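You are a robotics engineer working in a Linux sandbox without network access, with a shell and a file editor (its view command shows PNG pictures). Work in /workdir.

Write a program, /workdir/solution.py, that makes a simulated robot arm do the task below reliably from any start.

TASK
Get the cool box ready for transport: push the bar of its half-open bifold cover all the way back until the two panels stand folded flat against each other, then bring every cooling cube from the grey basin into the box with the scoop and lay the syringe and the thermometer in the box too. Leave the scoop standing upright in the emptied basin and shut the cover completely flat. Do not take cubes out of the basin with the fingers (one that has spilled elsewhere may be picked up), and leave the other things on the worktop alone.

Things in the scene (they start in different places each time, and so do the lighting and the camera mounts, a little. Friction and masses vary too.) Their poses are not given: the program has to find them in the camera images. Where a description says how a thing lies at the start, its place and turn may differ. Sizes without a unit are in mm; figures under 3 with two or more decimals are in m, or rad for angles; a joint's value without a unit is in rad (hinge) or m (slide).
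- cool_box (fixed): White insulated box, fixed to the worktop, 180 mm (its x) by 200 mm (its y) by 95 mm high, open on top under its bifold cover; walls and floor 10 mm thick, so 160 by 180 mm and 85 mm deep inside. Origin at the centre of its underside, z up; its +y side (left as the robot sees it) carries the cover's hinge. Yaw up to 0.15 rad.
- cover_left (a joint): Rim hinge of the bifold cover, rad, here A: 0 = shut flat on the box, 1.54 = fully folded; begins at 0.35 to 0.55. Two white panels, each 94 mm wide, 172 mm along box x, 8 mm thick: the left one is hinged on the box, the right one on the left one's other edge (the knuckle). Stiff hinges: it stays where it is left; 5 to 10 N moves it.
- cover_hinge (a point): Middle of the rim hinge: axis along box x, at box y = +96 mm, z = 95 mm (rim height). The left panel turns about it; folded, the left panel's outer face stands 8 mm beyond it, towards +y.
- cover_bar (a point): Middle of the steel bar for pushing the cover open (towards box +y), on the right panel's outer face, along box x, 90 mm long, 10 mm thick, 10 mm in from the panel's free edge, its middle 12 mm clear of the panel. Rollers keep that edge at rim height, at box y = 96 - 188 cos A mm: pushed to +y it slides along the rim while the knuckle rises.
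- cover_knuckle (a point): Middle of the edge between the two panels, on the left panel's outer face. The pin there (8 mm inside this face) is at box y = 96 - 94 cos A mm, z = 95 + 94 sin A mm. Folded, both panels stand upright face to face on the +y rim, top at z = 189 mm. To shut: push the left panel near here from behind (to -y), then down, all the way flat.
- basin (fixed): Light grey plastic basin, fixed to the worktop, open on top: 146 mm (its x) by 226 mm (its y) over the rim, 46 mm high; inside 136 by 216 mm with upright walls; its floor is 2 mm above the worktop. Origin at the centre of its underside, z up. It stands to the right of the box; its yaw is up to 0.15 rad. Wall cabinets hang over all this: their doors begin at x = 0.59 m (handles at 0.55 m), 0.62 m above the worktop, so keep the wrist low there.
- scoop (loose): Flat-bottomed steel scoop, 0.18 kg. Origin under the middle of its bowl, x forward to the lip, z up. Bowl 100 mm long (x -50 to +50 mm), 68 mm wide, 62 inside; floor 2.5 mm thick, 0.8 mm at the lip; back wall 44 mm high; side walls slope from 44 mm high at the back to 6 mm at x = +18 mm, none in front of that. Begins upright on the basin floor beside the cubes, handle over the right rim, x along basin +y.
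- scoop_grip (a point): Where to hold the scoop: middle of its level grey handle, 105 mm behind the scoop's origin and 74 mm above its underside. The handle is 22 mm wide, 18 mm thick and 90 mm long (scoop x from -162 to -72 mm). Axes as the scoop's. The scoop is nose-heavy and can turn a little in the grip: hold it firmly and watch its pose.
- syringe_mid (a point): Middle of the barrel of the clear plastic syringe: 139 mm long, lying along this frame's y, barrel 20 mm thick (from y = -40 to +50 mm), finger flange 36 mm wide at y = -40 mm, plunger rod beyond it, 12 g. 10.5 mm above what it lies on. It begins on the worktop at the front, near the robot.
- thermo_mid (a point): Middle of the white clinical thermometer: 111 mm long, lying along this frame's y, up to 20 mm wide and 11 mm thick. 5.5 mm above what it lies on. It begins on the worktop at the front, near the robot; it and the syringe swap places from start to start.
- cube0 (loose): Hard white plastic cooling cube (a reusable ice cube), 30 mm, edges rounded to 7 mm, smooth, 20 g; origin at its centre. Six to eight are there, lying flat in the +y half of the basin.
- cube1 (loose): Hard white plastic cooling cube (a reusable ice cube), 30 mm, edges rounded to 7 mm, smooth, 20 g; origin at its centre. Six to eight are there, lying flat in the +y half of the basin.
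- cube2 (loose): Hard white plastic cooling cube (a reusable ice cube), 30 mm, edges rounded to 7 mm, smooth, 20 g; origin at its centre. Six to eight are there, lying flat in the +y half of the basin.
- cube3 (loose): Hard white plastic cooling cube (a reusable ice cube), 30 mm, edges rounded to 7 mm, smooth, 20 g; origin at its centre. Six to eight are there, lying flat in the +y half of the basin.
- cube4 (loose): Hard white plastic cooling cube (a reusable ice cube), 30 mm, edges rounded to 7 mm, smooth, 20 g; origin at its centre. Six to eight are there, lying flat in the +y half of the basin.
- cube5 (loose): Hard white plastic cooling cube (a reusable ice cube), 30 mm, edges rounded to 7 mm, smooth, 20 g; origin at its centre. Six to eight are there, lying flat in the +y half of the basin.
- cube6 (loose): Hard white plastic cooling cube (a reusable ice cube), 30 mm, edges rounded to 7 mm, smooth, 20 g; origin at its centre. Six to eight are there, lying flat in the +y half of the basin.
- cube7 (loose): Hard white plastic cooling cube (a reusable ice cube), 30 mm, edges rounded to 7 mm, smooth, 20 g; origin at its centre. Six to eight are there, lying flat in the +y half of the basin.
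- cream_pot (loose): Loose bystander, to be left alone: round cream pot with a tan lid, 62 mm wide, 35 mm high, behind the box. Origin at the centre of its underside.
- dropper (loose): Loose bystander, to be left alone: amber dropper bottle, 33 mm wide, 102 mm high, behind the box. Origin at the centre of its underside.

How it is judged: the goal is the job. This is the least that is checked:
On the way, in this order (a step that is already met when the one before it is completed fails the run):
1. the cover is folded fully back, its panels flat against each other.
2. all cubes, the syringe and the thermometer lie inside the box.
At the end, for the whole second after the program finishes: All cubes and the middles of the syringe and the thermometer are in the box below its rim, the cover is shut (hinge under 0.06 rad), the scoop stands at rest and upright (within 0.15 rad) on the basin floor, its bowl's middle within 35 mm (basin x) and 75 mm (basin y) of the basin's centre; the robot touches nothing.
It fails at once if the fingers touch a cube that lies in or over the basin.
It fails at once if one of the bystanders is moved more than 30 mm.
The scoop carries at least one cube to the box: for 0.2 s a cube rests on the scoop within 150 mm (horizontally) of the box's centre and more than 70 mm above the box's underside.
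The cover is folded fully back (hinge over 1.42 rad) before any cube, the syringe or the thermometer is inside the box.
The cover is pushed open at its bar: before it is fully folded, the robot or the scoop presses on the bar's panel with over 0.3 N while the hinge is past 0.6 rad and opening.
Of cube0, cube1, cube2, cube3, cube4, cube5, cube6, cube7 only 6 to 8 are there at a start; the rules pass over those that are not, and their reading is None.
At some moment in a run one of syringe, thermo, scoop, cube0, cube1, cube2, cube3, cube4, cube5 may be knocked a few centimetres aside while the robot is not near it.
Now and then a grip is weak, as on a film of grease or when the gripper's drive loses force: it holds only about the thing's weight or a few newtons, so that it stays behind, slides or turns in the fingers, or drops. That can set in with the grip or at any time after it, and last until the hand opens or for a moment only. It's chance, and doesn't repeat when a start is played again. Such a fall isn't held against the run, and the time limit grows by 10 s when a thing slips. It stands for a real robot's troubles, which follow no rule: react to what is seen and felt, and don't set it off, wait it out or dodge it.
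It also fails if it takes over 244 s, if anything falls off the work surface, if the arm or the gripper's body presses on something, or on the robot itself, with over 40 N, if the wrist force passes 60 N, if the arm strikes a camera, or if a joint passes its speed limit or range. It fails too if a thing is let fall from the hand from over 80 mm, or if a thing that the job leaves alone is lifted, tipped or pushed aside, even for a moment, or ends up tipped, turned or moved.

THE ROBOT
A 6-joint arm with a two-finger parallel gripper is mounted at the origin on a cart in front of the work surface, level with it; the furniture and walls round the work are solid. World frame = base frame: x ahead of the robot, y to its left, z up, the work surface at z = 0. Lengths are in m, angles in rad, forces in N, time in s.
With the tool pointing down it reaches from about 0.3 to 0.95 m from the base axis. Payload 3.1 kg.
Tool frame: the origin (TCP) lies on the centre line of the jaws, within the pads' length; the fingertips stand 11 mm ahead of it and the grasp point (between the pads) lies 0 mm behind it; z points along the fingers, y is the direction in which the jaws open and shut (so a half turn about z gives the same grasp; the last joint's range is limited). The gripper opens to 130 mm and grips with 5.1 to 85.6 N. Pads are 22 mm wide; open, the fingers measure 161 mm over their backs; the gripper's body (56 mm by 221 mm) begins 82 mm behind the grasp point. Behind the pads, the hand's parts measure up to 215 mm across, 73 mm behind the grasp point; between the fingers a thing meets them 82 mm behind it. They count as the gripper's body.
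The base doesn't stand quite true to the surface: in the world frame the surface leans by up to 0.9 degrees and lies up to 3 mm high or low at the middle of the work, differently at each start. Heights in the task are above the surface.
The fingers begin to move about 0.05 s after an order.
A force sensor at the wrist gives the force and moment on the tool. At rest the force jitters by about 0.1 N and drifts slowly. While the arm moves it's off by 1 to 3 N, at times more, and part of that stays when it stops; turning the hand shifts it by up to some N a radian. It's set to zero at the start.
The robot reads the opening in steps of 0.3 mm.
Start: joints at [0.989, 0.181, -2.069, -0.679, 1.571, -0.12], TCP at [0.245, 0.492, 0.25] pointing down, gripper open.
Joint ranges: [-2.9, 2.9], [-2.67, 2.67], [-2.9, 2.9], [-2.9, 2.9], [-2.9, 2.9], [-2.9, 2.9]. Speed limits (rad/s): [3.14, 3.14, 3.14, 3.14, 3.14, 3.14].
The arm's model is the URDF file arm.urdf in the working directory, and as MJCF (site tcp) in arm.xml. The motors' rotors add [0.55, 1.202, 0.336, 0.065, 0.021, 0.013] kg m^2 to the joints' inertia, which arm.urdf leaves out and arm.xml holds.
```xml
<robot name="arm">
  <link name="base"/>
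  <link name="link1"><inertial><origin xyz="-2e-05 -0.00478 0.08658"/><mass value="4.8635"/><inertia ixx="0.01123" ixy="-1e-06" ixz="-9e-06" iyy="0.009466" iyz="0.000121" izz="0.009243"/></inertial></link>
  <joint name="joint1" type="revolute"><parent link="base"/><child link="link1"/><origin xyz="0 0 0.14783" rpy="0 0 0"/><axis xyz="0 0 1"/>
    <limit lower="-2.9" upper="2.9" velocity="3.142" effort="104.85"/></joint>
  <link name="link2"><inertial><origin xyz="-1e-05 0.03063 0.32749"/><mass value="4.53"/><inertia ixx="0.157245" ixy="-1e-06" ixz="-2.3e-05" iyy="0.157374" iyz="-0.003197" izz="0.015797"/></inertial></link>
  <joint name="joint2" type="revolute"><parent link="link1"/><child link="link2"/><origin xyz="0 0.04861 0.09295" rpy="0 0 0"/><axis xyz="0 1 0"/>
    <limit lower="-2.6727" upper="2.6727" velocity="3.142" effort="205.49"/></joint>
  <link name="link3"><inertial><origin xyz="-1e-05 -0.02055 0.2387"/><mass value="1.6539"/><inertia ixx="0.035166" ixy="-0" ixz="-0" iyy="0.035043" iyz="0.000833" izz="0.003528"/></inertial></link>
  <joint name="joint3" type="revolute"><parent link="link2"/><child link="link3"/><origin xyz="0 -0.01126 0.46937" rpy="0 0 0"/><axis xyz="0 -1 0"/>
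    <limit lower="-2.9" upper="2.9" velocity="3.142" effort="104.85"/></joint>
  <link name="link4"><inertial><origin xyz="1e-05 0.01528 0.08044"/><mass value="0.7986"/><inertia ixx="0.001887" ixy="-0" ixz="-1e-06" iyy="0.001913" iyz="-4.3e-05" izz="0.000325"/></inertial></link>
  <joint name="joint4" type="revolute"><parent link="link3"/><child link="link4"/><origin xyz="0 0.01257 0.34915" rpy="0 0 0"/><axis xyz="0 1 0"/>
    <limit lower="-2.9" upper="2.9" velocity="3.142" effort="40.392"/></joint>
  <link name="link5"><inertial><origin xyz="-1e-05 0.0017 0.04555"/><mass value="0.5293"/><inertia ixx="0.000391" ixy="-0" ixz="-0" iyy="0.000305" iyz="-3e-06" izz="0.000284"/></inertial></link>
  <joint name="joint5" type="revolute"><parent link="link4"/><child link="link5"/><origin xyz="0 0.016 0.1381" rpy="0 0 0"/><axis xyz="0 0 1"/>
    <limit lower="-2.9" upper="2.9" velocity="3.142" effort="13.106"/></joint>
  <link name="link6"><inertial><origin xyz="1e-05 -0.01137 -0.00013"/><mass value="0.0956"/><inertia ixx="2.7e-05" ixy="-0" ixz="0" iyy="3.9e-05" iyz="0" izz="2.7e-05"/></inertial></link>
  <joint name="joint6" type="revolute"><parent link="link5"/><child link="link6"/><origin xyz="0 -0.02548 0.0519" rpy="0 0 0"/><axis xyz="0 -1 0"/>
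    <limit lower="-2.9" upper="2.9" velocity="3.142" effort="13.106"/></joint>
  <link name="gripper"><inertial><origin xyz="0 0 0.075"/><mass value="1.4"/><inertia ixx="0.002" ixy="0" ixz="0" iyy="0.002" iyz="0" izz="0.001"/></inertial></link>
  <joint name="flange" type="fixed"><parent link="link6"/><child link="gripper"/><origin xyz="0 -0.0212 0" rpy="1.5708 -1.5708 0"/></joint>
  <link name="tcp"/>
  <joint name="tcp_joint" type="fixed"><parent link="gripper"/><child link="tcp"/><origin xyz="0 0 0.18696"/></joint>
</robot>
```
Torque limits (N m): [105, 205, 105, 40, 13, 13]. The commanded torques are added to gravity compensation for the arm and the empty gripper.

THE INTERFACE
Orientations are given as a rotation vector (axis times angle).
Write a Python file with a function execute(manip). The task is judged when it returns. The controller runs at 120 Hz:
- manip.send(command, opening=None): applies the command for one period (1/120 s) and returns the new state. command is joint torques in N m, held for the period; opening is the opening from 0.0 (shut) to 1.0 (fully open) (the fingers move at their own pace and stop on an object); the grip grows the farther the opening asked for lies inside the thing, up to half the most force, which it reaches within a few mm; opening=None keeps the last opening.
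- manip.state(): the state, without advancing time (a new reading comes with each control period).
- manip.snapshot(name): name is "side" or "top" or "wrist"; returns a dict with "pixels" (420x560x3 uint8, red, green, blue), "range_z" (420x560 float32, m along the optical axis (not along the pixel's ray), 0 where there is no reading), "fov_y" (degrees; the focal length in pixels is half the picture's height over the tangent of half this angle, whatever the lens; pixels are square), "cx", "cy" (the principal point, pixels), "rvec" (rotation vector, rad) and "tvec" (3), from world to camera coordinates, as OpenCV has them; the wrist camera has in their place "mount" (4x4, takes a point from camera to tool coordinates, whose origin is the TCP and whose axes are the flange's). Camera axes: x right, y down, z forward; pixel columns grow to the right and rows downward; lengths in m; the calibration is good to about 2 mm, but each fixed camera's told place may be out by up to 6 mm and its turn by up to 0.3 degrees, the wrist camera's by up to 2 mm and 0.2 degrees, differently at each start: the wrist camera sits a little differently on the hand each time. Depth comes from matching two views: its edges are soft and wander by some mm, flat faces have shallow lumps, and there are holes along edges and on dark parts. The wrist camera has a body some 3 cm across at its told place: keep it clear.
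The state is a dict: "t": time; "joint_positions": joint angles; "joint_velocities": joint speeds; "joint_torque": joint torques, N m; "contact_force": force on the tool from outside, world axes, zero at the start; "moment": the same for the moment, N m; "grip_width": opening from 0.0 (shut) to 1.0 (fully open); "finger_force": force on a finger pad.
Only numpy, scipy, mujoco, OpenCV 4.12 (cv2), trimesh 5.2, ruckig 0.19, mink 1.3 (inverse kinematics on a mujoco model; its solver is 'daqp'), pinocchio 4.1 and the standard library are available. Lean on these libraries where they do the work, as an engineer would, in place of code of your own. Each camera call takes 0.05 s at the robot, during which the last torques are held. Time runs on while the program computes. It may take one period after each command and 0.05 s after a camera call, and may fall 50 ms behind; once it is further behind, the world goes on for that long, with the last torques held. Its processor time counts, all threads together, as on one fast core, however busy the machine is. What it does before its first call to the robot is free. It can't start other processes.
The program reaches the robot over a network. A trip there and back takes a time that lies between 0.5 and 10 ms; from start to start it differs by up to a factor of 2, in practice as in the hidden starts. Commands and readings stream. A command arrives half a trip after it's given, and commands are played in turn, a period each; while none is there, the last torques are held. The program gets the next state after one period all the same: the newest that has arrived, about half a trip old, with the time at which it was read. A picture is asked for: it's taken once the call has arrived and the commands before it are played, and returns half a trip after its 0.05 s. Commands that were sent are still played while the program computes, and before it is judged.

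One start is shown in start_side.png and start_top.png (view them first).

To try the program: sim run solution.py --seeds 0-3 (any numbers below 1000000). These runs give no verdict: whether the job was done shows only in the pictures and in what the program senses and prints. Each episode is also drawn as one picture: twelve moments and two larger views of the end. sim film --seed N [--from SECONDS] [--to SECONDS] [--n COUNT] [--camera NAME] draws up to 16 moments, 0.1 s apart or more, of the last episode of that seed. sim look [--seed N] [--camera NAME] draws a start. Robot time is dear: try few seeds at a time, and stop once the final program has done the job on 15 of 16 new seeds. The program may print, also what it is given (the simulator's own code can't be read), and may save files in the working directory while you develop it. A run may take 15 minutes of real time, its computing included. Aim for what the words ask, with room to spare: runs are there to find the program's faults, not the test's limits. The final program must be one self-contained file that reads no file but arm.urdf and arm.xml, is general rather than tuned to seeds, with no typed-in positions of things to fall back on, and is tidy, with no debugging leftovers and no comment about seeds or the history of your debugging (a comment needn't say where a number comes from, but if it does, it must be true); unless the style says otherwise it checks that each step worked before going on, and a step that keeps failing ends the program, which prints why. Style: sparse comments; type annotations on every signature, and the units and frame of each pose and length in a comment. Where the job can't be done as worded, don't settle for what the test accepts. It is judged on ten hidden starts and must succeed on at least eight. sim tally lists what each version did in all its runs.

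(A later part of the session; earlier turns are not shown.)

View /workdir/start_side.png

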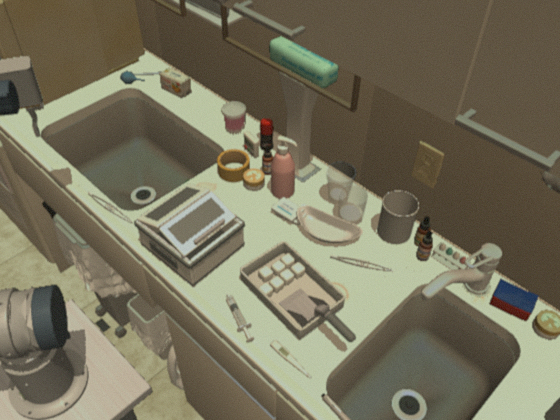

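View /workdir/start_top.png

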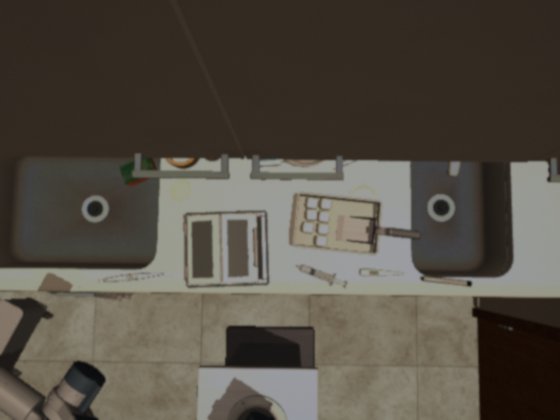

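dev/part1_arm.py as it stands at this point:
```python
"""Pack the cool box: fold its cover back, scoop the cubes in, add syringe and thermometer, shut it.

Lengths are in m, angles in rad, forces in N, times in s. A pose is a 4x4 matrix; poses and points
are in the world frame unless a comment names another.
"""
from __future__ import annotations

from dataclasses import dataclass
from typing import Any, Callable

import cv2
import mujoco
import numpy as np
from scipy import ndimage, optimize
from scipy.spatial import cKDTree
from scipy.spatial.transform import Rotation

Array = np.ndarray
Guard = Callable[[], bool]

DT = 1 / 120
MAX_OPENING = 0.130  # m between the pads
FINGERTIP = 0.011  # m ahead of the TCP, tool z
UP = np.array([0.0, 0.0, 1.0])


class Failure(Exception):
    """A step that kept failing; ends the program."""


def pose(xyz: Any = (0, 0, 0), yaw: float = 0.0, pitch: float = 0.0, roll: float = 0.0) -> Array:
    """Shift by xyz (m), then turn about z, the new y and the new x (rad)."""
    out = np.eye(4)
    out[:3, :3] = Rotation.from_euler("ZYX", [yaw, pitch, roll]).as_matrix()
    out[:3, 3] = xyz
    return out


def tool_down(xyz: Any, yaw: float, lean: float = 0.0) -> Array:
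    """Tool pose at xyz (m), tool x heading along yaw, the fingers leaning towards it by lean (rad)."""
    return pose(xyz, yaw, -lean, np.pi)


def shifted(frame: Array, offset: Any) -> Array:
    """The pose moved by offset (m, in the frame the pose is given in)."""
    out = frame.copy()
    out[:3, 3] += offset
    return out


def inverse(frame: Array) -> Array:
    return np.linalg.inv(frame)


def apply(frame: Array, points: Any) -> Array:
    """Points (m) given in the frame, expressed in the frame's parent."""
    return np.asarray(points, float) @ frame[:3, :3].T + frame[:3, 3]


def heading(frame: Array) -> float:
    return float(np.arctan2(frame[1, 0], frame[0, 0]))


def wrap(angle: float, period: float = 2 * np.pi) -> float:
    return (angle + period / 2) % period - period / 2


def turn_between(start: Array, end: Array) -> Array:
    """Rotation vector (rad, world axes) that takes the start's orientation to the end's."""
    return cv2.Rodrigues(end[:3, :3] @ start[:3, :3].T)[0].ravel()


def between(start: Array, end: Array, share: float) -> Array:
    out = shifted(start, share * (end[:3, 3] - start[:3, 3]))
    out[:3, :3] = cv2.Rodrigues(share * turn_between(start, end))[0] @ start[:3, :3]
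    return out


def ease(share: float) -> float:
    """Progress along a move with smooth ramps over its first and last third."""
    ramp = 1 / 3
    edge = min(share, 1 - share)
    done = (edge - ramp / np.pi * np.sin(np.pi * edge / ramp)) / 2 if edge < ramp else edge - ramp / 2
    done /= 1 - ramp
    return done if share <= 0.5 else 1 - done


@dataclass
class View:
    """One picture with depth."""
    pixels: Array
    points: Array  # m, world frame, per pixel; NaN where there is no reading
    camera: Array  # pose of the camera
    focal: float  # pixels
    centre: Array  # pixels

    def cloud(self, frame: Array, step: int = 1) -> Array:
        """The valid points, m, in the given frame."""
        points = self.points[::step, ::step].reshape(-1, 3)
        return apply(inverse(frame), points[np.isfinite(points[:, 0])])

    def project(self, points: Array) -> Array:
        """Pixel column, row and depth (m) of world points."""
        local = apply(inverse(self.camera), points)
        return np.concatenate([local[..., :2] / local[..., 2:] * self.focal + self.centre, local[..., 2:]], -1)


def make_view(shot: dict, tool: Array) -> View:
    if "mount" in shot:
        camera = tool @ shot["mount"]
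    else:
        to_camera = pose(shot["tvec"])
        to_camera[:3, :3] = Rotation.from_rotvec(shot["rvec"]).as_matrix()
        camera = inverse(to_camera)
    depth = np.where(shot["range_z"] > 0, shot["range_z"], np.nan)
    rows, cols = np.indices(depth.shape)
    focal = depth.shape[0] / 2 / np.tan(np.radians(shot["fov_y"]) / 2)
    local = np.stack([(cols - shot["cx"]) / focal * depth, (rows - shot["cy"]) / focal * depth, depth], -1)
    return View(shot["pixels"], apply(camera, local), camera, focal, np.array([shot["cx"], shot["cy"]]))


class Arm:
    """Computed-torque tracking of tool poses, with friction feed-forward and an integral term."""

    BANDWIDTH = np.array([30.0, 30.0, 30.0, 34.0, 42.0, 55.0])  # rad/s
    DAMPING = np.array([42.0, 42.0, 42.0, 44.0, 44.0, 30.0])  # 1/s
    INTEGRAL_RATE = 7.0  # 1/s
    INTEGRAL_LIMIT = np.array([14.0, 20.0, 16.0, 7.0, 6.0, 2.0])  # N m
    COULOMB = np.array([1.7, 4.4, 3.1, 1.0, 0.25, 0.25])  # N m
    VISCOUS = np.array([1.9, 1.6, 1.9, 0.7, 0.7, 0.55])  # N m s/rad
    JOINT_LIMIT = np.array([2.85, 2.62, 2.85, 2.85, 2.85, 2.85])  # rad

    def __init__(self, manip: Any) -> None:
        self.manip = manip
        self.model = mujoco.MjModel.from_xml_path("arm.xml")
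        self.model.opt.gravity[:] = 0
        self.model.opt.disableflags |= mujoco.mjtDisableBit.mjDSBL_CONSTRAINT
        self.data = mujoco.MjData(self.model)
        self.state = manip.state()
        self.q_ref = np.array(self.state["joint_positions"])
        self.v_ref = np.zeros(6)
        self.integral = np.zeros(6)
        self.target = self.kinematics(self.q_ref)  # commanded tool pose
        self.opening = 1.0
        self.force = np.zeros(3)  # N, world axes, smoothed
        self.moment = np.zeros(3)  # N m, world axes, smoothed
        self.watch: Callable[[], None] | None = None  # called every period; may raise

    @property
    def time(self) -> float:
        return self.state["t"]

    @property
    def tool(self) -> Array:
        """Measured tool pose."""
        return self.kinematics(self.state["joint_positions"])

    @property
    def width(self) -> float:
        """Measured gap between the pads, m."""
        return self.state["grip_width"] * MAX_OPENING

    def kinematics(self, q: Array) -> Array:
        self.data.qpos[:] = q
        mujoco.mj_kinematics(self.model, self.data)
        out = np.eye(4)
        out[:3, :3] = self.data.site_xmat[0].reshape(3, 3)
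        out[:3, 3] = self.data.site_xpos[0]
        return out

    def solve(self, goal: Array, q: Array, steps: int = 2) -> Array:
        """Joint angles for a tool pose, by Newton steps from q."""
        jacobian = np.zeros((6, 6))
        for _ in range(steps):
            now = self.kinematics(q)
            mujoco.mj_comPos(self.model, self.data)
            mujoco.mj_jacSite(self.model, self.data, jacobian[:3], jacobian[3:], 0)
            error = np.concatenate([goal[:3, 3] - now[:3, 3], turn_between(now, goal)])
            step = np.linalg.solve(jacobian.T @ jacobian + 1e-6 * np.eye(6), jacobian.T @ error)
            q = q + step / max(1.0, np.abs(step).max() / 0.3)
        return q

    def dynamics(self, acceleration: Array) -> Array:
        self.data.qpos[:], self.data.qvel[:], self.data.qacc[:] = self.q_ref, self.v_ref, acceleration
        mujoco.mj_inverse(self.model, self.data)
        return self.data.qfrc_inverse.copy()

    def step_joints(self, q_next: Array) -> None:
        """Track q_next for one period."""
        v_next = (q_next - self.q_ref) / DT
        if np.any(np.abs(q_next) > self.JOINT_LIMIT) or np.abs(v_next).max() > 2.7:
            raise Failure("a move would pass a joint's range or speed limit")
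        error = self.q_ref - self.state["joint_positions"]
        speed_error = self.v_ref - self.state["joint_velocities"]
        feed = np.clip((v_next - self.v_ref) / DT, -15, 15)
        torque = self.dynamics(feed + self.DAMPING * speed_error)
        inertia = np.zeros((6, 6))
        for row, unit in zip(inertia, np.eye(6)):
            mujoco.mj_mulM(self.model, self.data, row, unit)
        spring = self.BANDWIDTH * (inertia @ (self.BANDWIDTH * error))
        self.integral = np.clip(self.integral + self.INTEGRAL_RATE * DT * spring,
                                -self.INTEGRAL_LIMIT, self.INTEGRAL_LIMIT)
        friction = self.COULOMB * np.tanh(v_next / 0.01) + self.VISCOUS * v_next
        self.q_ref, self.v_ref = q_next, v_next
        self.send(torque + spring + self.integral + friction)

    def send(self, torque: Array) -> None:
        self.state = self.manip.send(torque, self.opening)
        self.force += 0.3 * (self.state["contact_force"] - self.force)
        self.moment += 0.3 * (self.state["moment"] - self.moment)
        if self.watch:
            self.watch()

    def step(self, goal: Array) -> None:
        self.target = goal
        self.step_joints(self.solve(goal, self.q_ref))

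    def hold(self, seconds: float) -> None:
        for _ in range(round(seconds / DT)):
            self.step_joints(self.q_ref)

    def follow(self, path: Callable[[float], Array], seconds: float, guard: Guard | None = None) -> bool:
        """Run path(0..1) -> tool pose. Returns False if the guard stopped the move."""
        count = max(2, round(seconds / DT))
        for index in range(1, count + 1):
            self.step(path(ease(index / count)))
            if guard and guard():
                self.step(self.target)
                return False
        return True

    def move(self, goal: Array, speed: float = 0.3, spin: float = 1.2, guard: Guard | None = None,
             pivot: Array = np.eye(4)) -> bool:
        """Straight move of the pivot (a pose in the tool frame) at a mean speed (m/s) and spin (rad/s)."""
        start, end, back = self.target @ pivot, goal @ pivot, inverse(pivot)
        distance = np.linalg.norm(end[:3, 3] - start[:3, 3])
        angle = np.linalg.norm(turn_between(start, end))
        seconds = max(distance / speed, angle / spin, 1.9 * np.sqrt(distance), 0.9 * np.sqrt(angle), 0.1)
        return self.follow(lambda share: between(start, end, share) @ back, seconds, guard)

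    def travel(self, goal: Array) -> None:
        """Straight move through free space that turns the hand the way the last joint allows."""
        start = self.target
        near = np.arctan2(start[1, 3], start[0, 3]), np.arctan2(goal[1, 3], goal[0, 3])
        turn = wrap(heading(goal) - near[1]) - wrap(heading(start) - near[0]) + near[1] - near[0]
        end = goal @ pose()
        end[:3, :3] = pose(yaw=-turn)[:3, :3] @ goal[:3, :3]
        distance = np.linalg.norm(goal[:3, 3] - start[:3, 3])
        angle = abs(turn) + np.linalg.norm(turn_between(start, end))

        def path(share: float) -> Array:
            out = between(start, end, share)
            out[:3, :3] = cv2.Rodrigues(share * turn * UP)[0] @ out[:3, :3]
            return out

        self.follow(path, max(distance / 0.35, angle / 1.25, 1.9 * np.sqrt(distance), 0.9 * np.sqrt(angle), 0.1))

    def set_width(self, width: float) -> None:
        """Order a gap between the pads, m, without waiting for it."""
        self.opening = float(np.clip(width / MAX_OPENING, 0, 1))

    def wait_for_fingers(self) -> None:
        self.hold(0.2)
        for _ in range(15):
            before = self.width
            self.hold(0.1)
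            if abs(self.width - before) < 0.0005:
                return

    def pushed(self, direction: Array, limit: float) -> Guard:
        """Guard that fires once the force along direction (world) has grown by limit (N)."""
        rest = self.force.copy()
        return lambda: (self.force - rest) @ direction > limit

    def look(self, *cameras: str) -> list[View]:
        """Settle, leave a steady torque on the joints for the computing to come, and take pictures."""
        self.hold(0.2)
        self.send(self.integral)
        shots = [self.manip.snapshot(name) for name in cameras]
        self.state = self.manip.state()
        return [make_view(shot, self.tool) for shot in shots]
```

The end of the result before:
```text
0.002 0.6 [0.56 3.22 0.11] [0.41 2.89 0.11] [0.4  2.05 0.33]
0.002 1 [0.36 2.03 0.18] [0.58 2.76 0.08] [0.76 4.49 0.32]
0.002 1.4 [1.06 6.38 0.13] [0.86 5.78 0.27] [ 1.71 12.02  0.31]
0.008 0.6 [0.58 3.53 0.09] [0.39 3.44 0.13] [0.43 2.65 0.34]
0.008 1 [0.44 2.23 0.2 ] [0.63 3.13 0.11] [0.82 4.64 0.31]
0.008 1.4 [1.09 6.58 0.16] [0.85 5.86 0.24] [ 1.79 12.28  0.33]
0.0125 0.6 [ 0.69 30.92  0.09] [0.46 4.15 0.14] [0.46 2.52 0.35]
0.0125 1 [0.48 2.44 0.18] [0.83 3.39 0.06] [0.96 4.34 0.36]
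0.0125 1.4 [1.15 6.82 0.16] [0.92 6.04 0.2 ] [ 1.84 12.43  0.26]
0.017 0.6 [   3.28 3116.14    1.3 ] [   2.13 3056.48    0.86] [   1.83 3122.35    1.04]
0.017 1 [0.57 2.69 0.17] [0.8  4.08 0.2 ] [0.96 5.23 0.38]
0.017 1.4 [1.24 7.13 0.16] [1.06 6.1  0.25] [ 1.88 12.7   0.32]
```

```bash
cd /workdir; sed -i 's/42.0, 55.0\]/42.0, 48.0]/; s/44.0, 44.0, 30.0\]/44.0, 44.0, 24.0]/' dev/part1_arm.py
cat > dev/p1_tail.py <<'E'
import pickle
def execute(manip):
    a=Arm(manip); V={}; L=[]
    a.watch=lambda:L.append(np.r_[a.time,(a.tool[:3,3]-a.target[:3,3])*1e3,np.linalg.norm(turn_between(a.tool,a.target))*1e3,a.force])
    V['side'],V['top']=a.look('side','top')
    for n,T in dict(box=tool_down((.5,.09,.27),1.57),mid=tool_down((.48,-.1,.25),1.57),basin=tool_down((.57,-.26,.2),1.57),front=tool_down((.43,-.23,.14),1.57),front2=tool_down((.41,-.22,.14),0)).items():
        a.travel(T); V[n],=a.look('wrist')
    L=np.array(L);print(np.abs(L).max(0),L.std(0))
    import glob
    pickle.dump(({k:v.__dict__ for k,v in V.items()},L),open('data/s%d.pkl'%(time_ns()%100000),'wb'))
from time import time_ns
E
cat dev/part1_arm.py dev/p1_tail.py > dev/p1.py; sim run dev/p1.py --seeds 1-3; ls -lt data
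```

```text
seed 1: ran (7.95 s)
  peaks (forces smoothed over 0.04 s; joint_speed as a share of its limit): {'wrist_N': 4.64, 'joint_speed': 0.59}
  printed:
    [6.5917     1.60881389 2.51799728 0.846686   7.7693077  4.47413606
     5.73512172 3.68827786] [1.89748734 0.30896506 0.63881223 0.16936453 1.32045788 1.25158997
     1.32974595 0.95267244]
seed 2: ran (7.94 s)
  peaks (forces smoothed over 0.04 s; joint_speed as a share of its limit): {'wrist_N': 5.87, 'joint_speed': 0.61}
  printed:
    [ 6.5833      1.46129759  3.31534271  0.83077524 10.28106547  4.84130028
      6.26227797  3.94128203] [1.89506518 0.3818736  0.92210103 0.16411984 1.85138632 1.04129283
     1.57525681 0.78164058]
seed 3: ran (8.02 s, 0.07 s of it while the program computed)
  peaks (forces smoothed over 0.04 s; joint_speed as a share of its limit): {'wrist_N': 5.42, 'joint_speed': 0.65}
  printed:
    [6.5917     2.06305792 3.2422362  0.83538837 8.54118788 4.72850141
     6.3039273  3.67167707] [1.89618226 0.45627116 0.92323496 0.1641326  1.65804574 1.12212964
     1.5500768  0.80068171]
seed 1 drawn, picture: /workdir/pics/film_4_1.png
seed 2 drawn, picture: /workdir/pics/film_4_2.png
seed 3 drawn, picture: /workdir/pics/film_4_3.png
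3 run
total 135812
-rw-r--r-- 1 agent agent 44503628 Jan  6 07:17 s1902.pkl
-rw-r--r-- 1 agent agent 44503692 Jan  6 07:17 s19037.pkl
-rw-r--r-- 1 agent agent 44503628 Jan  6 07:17 s74980.pkl
-rw-r--r-- 1 agent agent  5548823 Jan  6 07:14 p0.pkl
```

```bash
cd /workdir; cat > dev/a2.py <<'E'
import pickle,numpy as np,cv2,glob
rows=[]
for f in sorted(glob.glob('data/s*.pkl'))[:2]:
    V,L=pickle.load(open(f,'rb'))
    a=[];b=[]
    for n in('box','basin','front'):
        v=V[n];z=v['points'][...,2];c=cv2.applyColorMap(np.clip((np.nan_to_num(z)+.01)/(.16 if n=='box' else .09 if n=='basin' else .04)*255,0,255).astype('u1'),cv2.COLORMAP_TURBO);c[np.isnan(z)]=0
        a.append(v['pixels'][:310,:,::-1]);b.append(c[:310])
    rows+= [np.hstack(a),np.hstack(b)]
cv2.imwrite('pics/a.png',np.vstack(rows))
E
python dev/a2.py
```

View /workdir/pics/a.png

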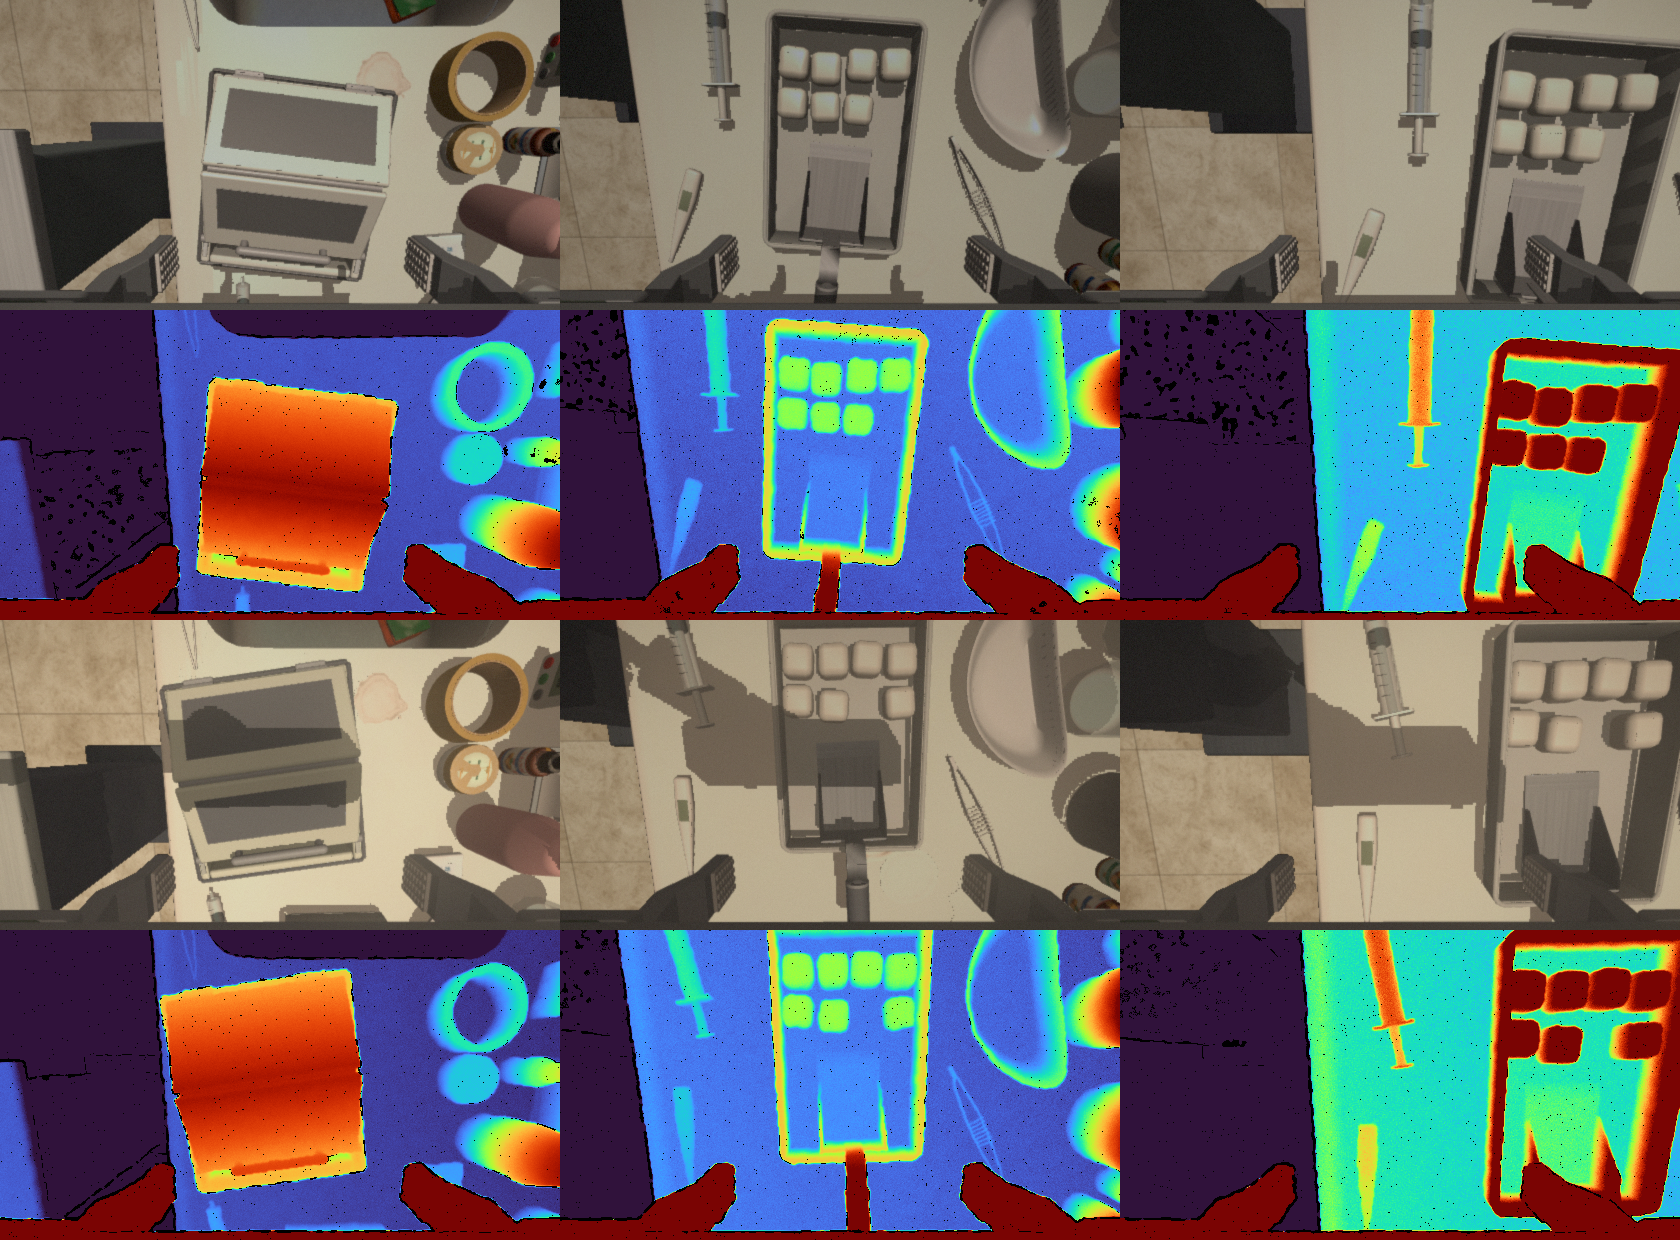

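```bash
cd /workdir; cat > dev/plot.py <<'E'
import numpy as np,cv2
def scat(P,a,b,lim,sc=3,col=None,name=''):
    (a0,a1),(b0,b1)=lim;W,H=int((a1-a0)*sc),int((b1-b0)*sc);im=np.full((H,W,3),255,'u1')
    for x in range(int(np.ceil(a0/10))*10,a1,10):
        cv2.line(im,(int((x-a0)*sc),0),(int((x-a0)*sc),H),(170,)*3 if x%50==0 else (230,)*3)
        if x%50==0: cv2.putText(im,str(x),(int((x-a0)*sc),H-3),0,.4,(0,0,0))
    for y in range(int(np.ceil(b0/10))*10,b1,10):
        cv2.line(im,(0,int((b1-y)*sc)),(W,int((b1-y)*sc)),(170,)*3 if y%50==0 else (230,)*3)
        if y%50==0: cv2.putText(im,str(y),(0,int((b1-y)*sc)),0,.4,(0,0,0))
    u=((P[:,a]*1e3-a0)*sc).astype(int);v=((b1-P[:,b]*1e3)*sc).astype(int);k=(u>=0)&(u<W-1)&(v>=0)&(v<H-1)
    c=np.zeros((len(P),3),'u1') if col is None else cv2.applyColorMap((np.clip(col,0,1)*255).astype('u1')[:,None],cv2.COLORMAP_TURBO)[:,0]
    for du in(0,1):
        for dv in (0,1): im[v[k]+dv,u[k]+du]=c[k]
    return im
def stack(ims,axis=0):
    if axis==0:
        W=max(i.shape[1] for i in ims);return np.vstack([np.pad(i,((0,4),(0,W-i.shape[1]),(0,0))) for i in ims])
    H=max(i.shape[0] for i in ims);return np.hstack([np.pad(i,((0,H-i.shape[0]),(0,4),(0,0))) for i in ims])
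E
cat > dev/a3.py <<'E'
import pickle,numpy as np,cv2,glob,sys
sys.path.insert(0,'dev')
from part1_arm import *;from plot import *
V,L=pickle.load(open(sorted(glob.glob('data/s*.pkl'))[0],'rb'));V={k:View(**v) for k,v in V.items()}
for n,v in V.items():
    P=v.cloud(np.eye(4));P=P[(P[:,0]>.4)&(P[:,0]<.7)&(abs(P[:,1]+.05)<.33)&(abs(P[:,2])<.012)];k=np.ones(len(P),bool);A=np.c_[P[:,:2]-[.5,-.1],np.ones(len(P))]
    for th in(.005,.003,.002,.0015,.0015):
        c=np.linalg.lstsq(A[k],P[k,2],rcond=None)[0];k=abs(A@c-P[:,2])<th
    print(n,c,(A@c-P[:,2])[k].std(),k.mean())
P=V['box'].cloud(np.eye(4));Q=P[(P[:,2]>.08)&(P[:,2]<.17)&(P[:,0]<.65)&(P[:,0]>.3)]
r=cv2.minAreaRect((Q[:,:2]*1e3).astype('f4'));print(r)
B=pose((r[0][0]/1e3,r[0][1]/1e3,0),wrap(np.radians(r[2]),np.pi/2));P=V['box'].cloud(B);P=P[(abs(P[:,0])<.11)&(P[:,2]<.2)]
i1=stack([scat(P,1,2,((-120,120),(-10,160)),col=abs(P[:,0])/.1),scat(P,0,1,((-120,120),(-120,120)),col=(P[:,2]-.08)/.07)],1)
P=V['basin'].cloud(np.eye(4));Q=P[(P[:,2]>.06)&(P[:,2]<.1)&(P[:,1]<-.25)&(P[:,0]<.65)&(P[:,0]>.45)]
c=Q.mean(0);u=np.linalg.svd(Q[:,:2]-c[:2],full_matrices=False)[2][0];u*=np.sign(u[1]);S=pose((c[0],c[1],0),np.arctan2(u[1],u[0]))
P=V['basin'].cloud(S);P=P[(abs(P[:,1])<.1)&(P[:,2]<.12)];Q=P[abs(P[:,1])<.036]
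i2=stack([scat(Q,0,2,((-80,300),(-10,100)),4,col=abs(Q[:,1])/.036),scat(P,0,1,((-80,300),(-90,90)),4,col=P[:,2]/.09)])
cv2.imwrite('pics/a.png',stack([i1,i2]))
E
python dev/a3.py
```

View /workdir/pics/a.png

```text
side [ 0.01046353  0.0156809  -0.00037703] 0.0008480218816268432 0.3375964412316675
top [0.00529858 0.01056944 0.00160237] 0.0008560734261623261 0.2819783197831978
box [0.00289218 0.01110896 0.00086737] 0.0007163477106226766 0.8836997425232719
mid [0.00677068 0.00573284 0.00108134] 0.0007397189761412605 0.7535870696121367
basin [0.00509043 0.00982668 0.00072051] 0.0007275493062683098 0.6211198302511478
front [0.01428036 0.00497991 0.00105263] 0.0007641891533710086 0.6481816425799427
front2 [0.01589406 0.00632578 0.00118135] 0.0007729902501987752 0.6713415837397457
((494.1572265625, 81.41653442382812), (258.9497985839844, 315.7498474121094), 82.93423461914062)
```

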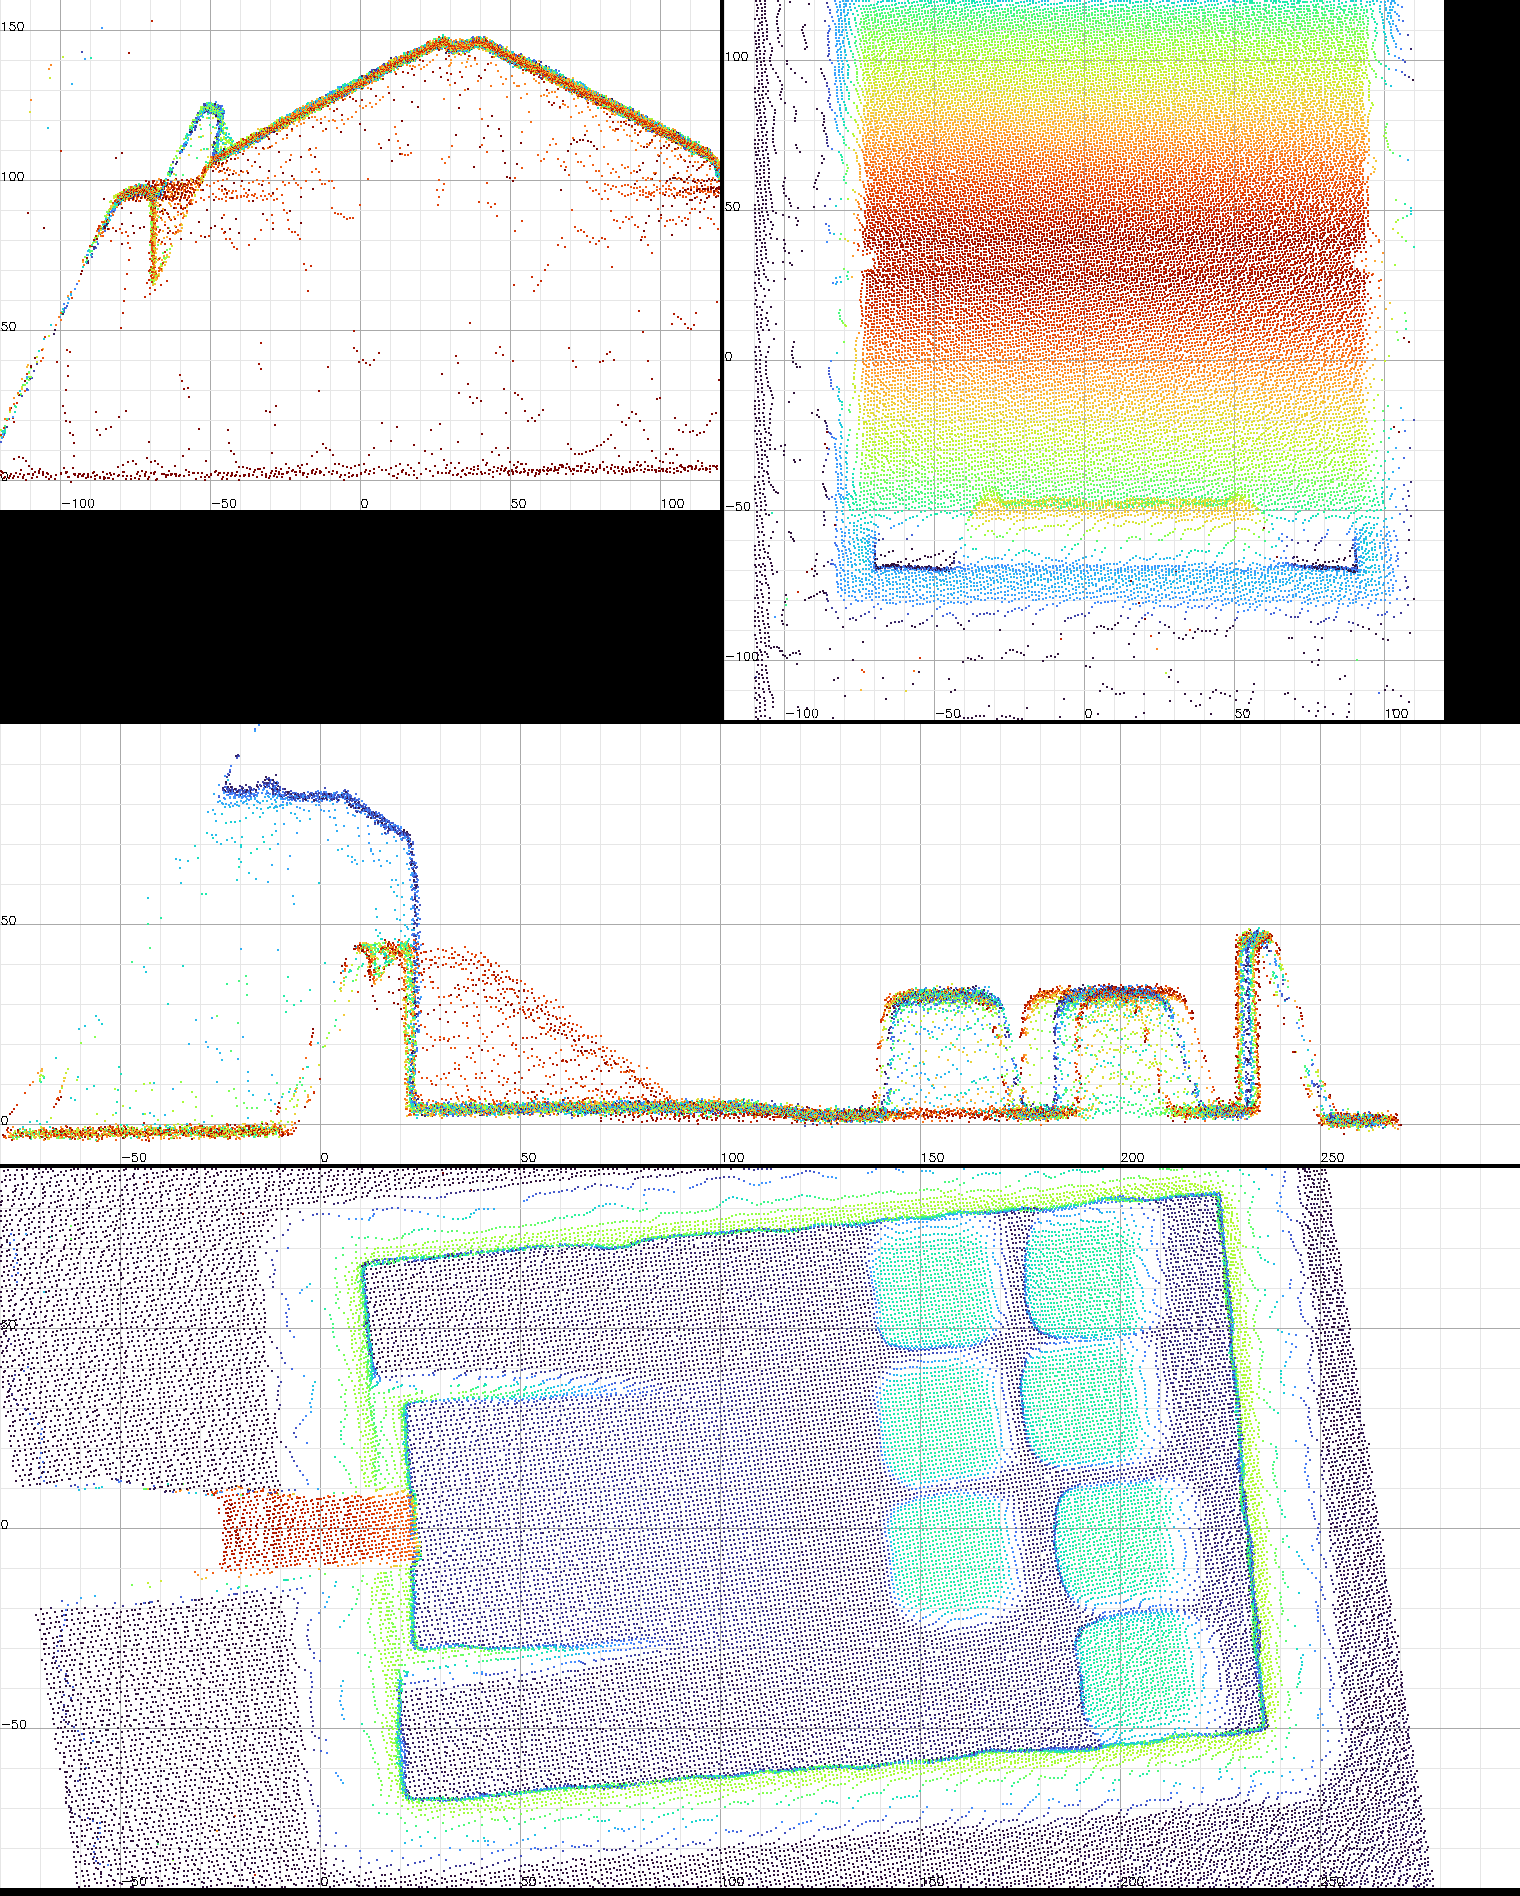

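```bash
cd /workdir; cat > dev/a4.py <<'E'
import pickle,numpy as np,cv2,glob,sys
sys.path.insert(0,'dev')
from part1_arm import *;from plot import *
fs=sorted(glob.glob('data/s*.pkl'))
V,L=pickle.load(open(fs[0],'rb'));V={k:View(**v) for k,v in V.items()}
T=tool_down((.57,-.26,.2),1.57)
P=V['basin'].cloud(T);P=P[(P[:,2]<.02)]
i1=stack([scat(P,1,2,((-120,120),(-130,30)),col=(P[:,0]+.03)/.06),scat(P,0,2,((-60,60),(-130,30)),col=abs(P[:,1])/.12)],1)
P=V['side'].cloud(np.eye(4));P=P[(P[:,1]<-.4)&(P[:,1]>-.6)&(P[:,0]>.5)&(P[:,0]<.95)&(P[:,2]>.1)&(P[:,2]<.3)]
i2=stack([scat(P,0,2,((550,950),(80,280)),1.5,col=(P[:,1]+.6)/.2),scat(P,0,1,((550,950),(-600,-400)),1.5,col=P[:,2]/.3)],1)
ims=[]
for f in fs:
    V,L=pickle.load(open(f,'rb'));V={k:View(**v) for k,v in V.items()}
    P=np.vstack([V[n].cloud(np.eye(4)) for n in('top','box','mid','basin','front2')]);P=P[(P[:,2]<.16)&(P[:,2]>-.02)];P=P[np.argsort(P[:,2])];P[:,1]*=-1
    ims.append(scat(P,1,0,((-350,600),(330,720)),1.3,col=(P[:,2]+.005)/.04))
cv2.imwrite('pics/a.png',stack([i1,i2]+ims))
E
python dev/a4.py
```

View /workdir/pics/a.png

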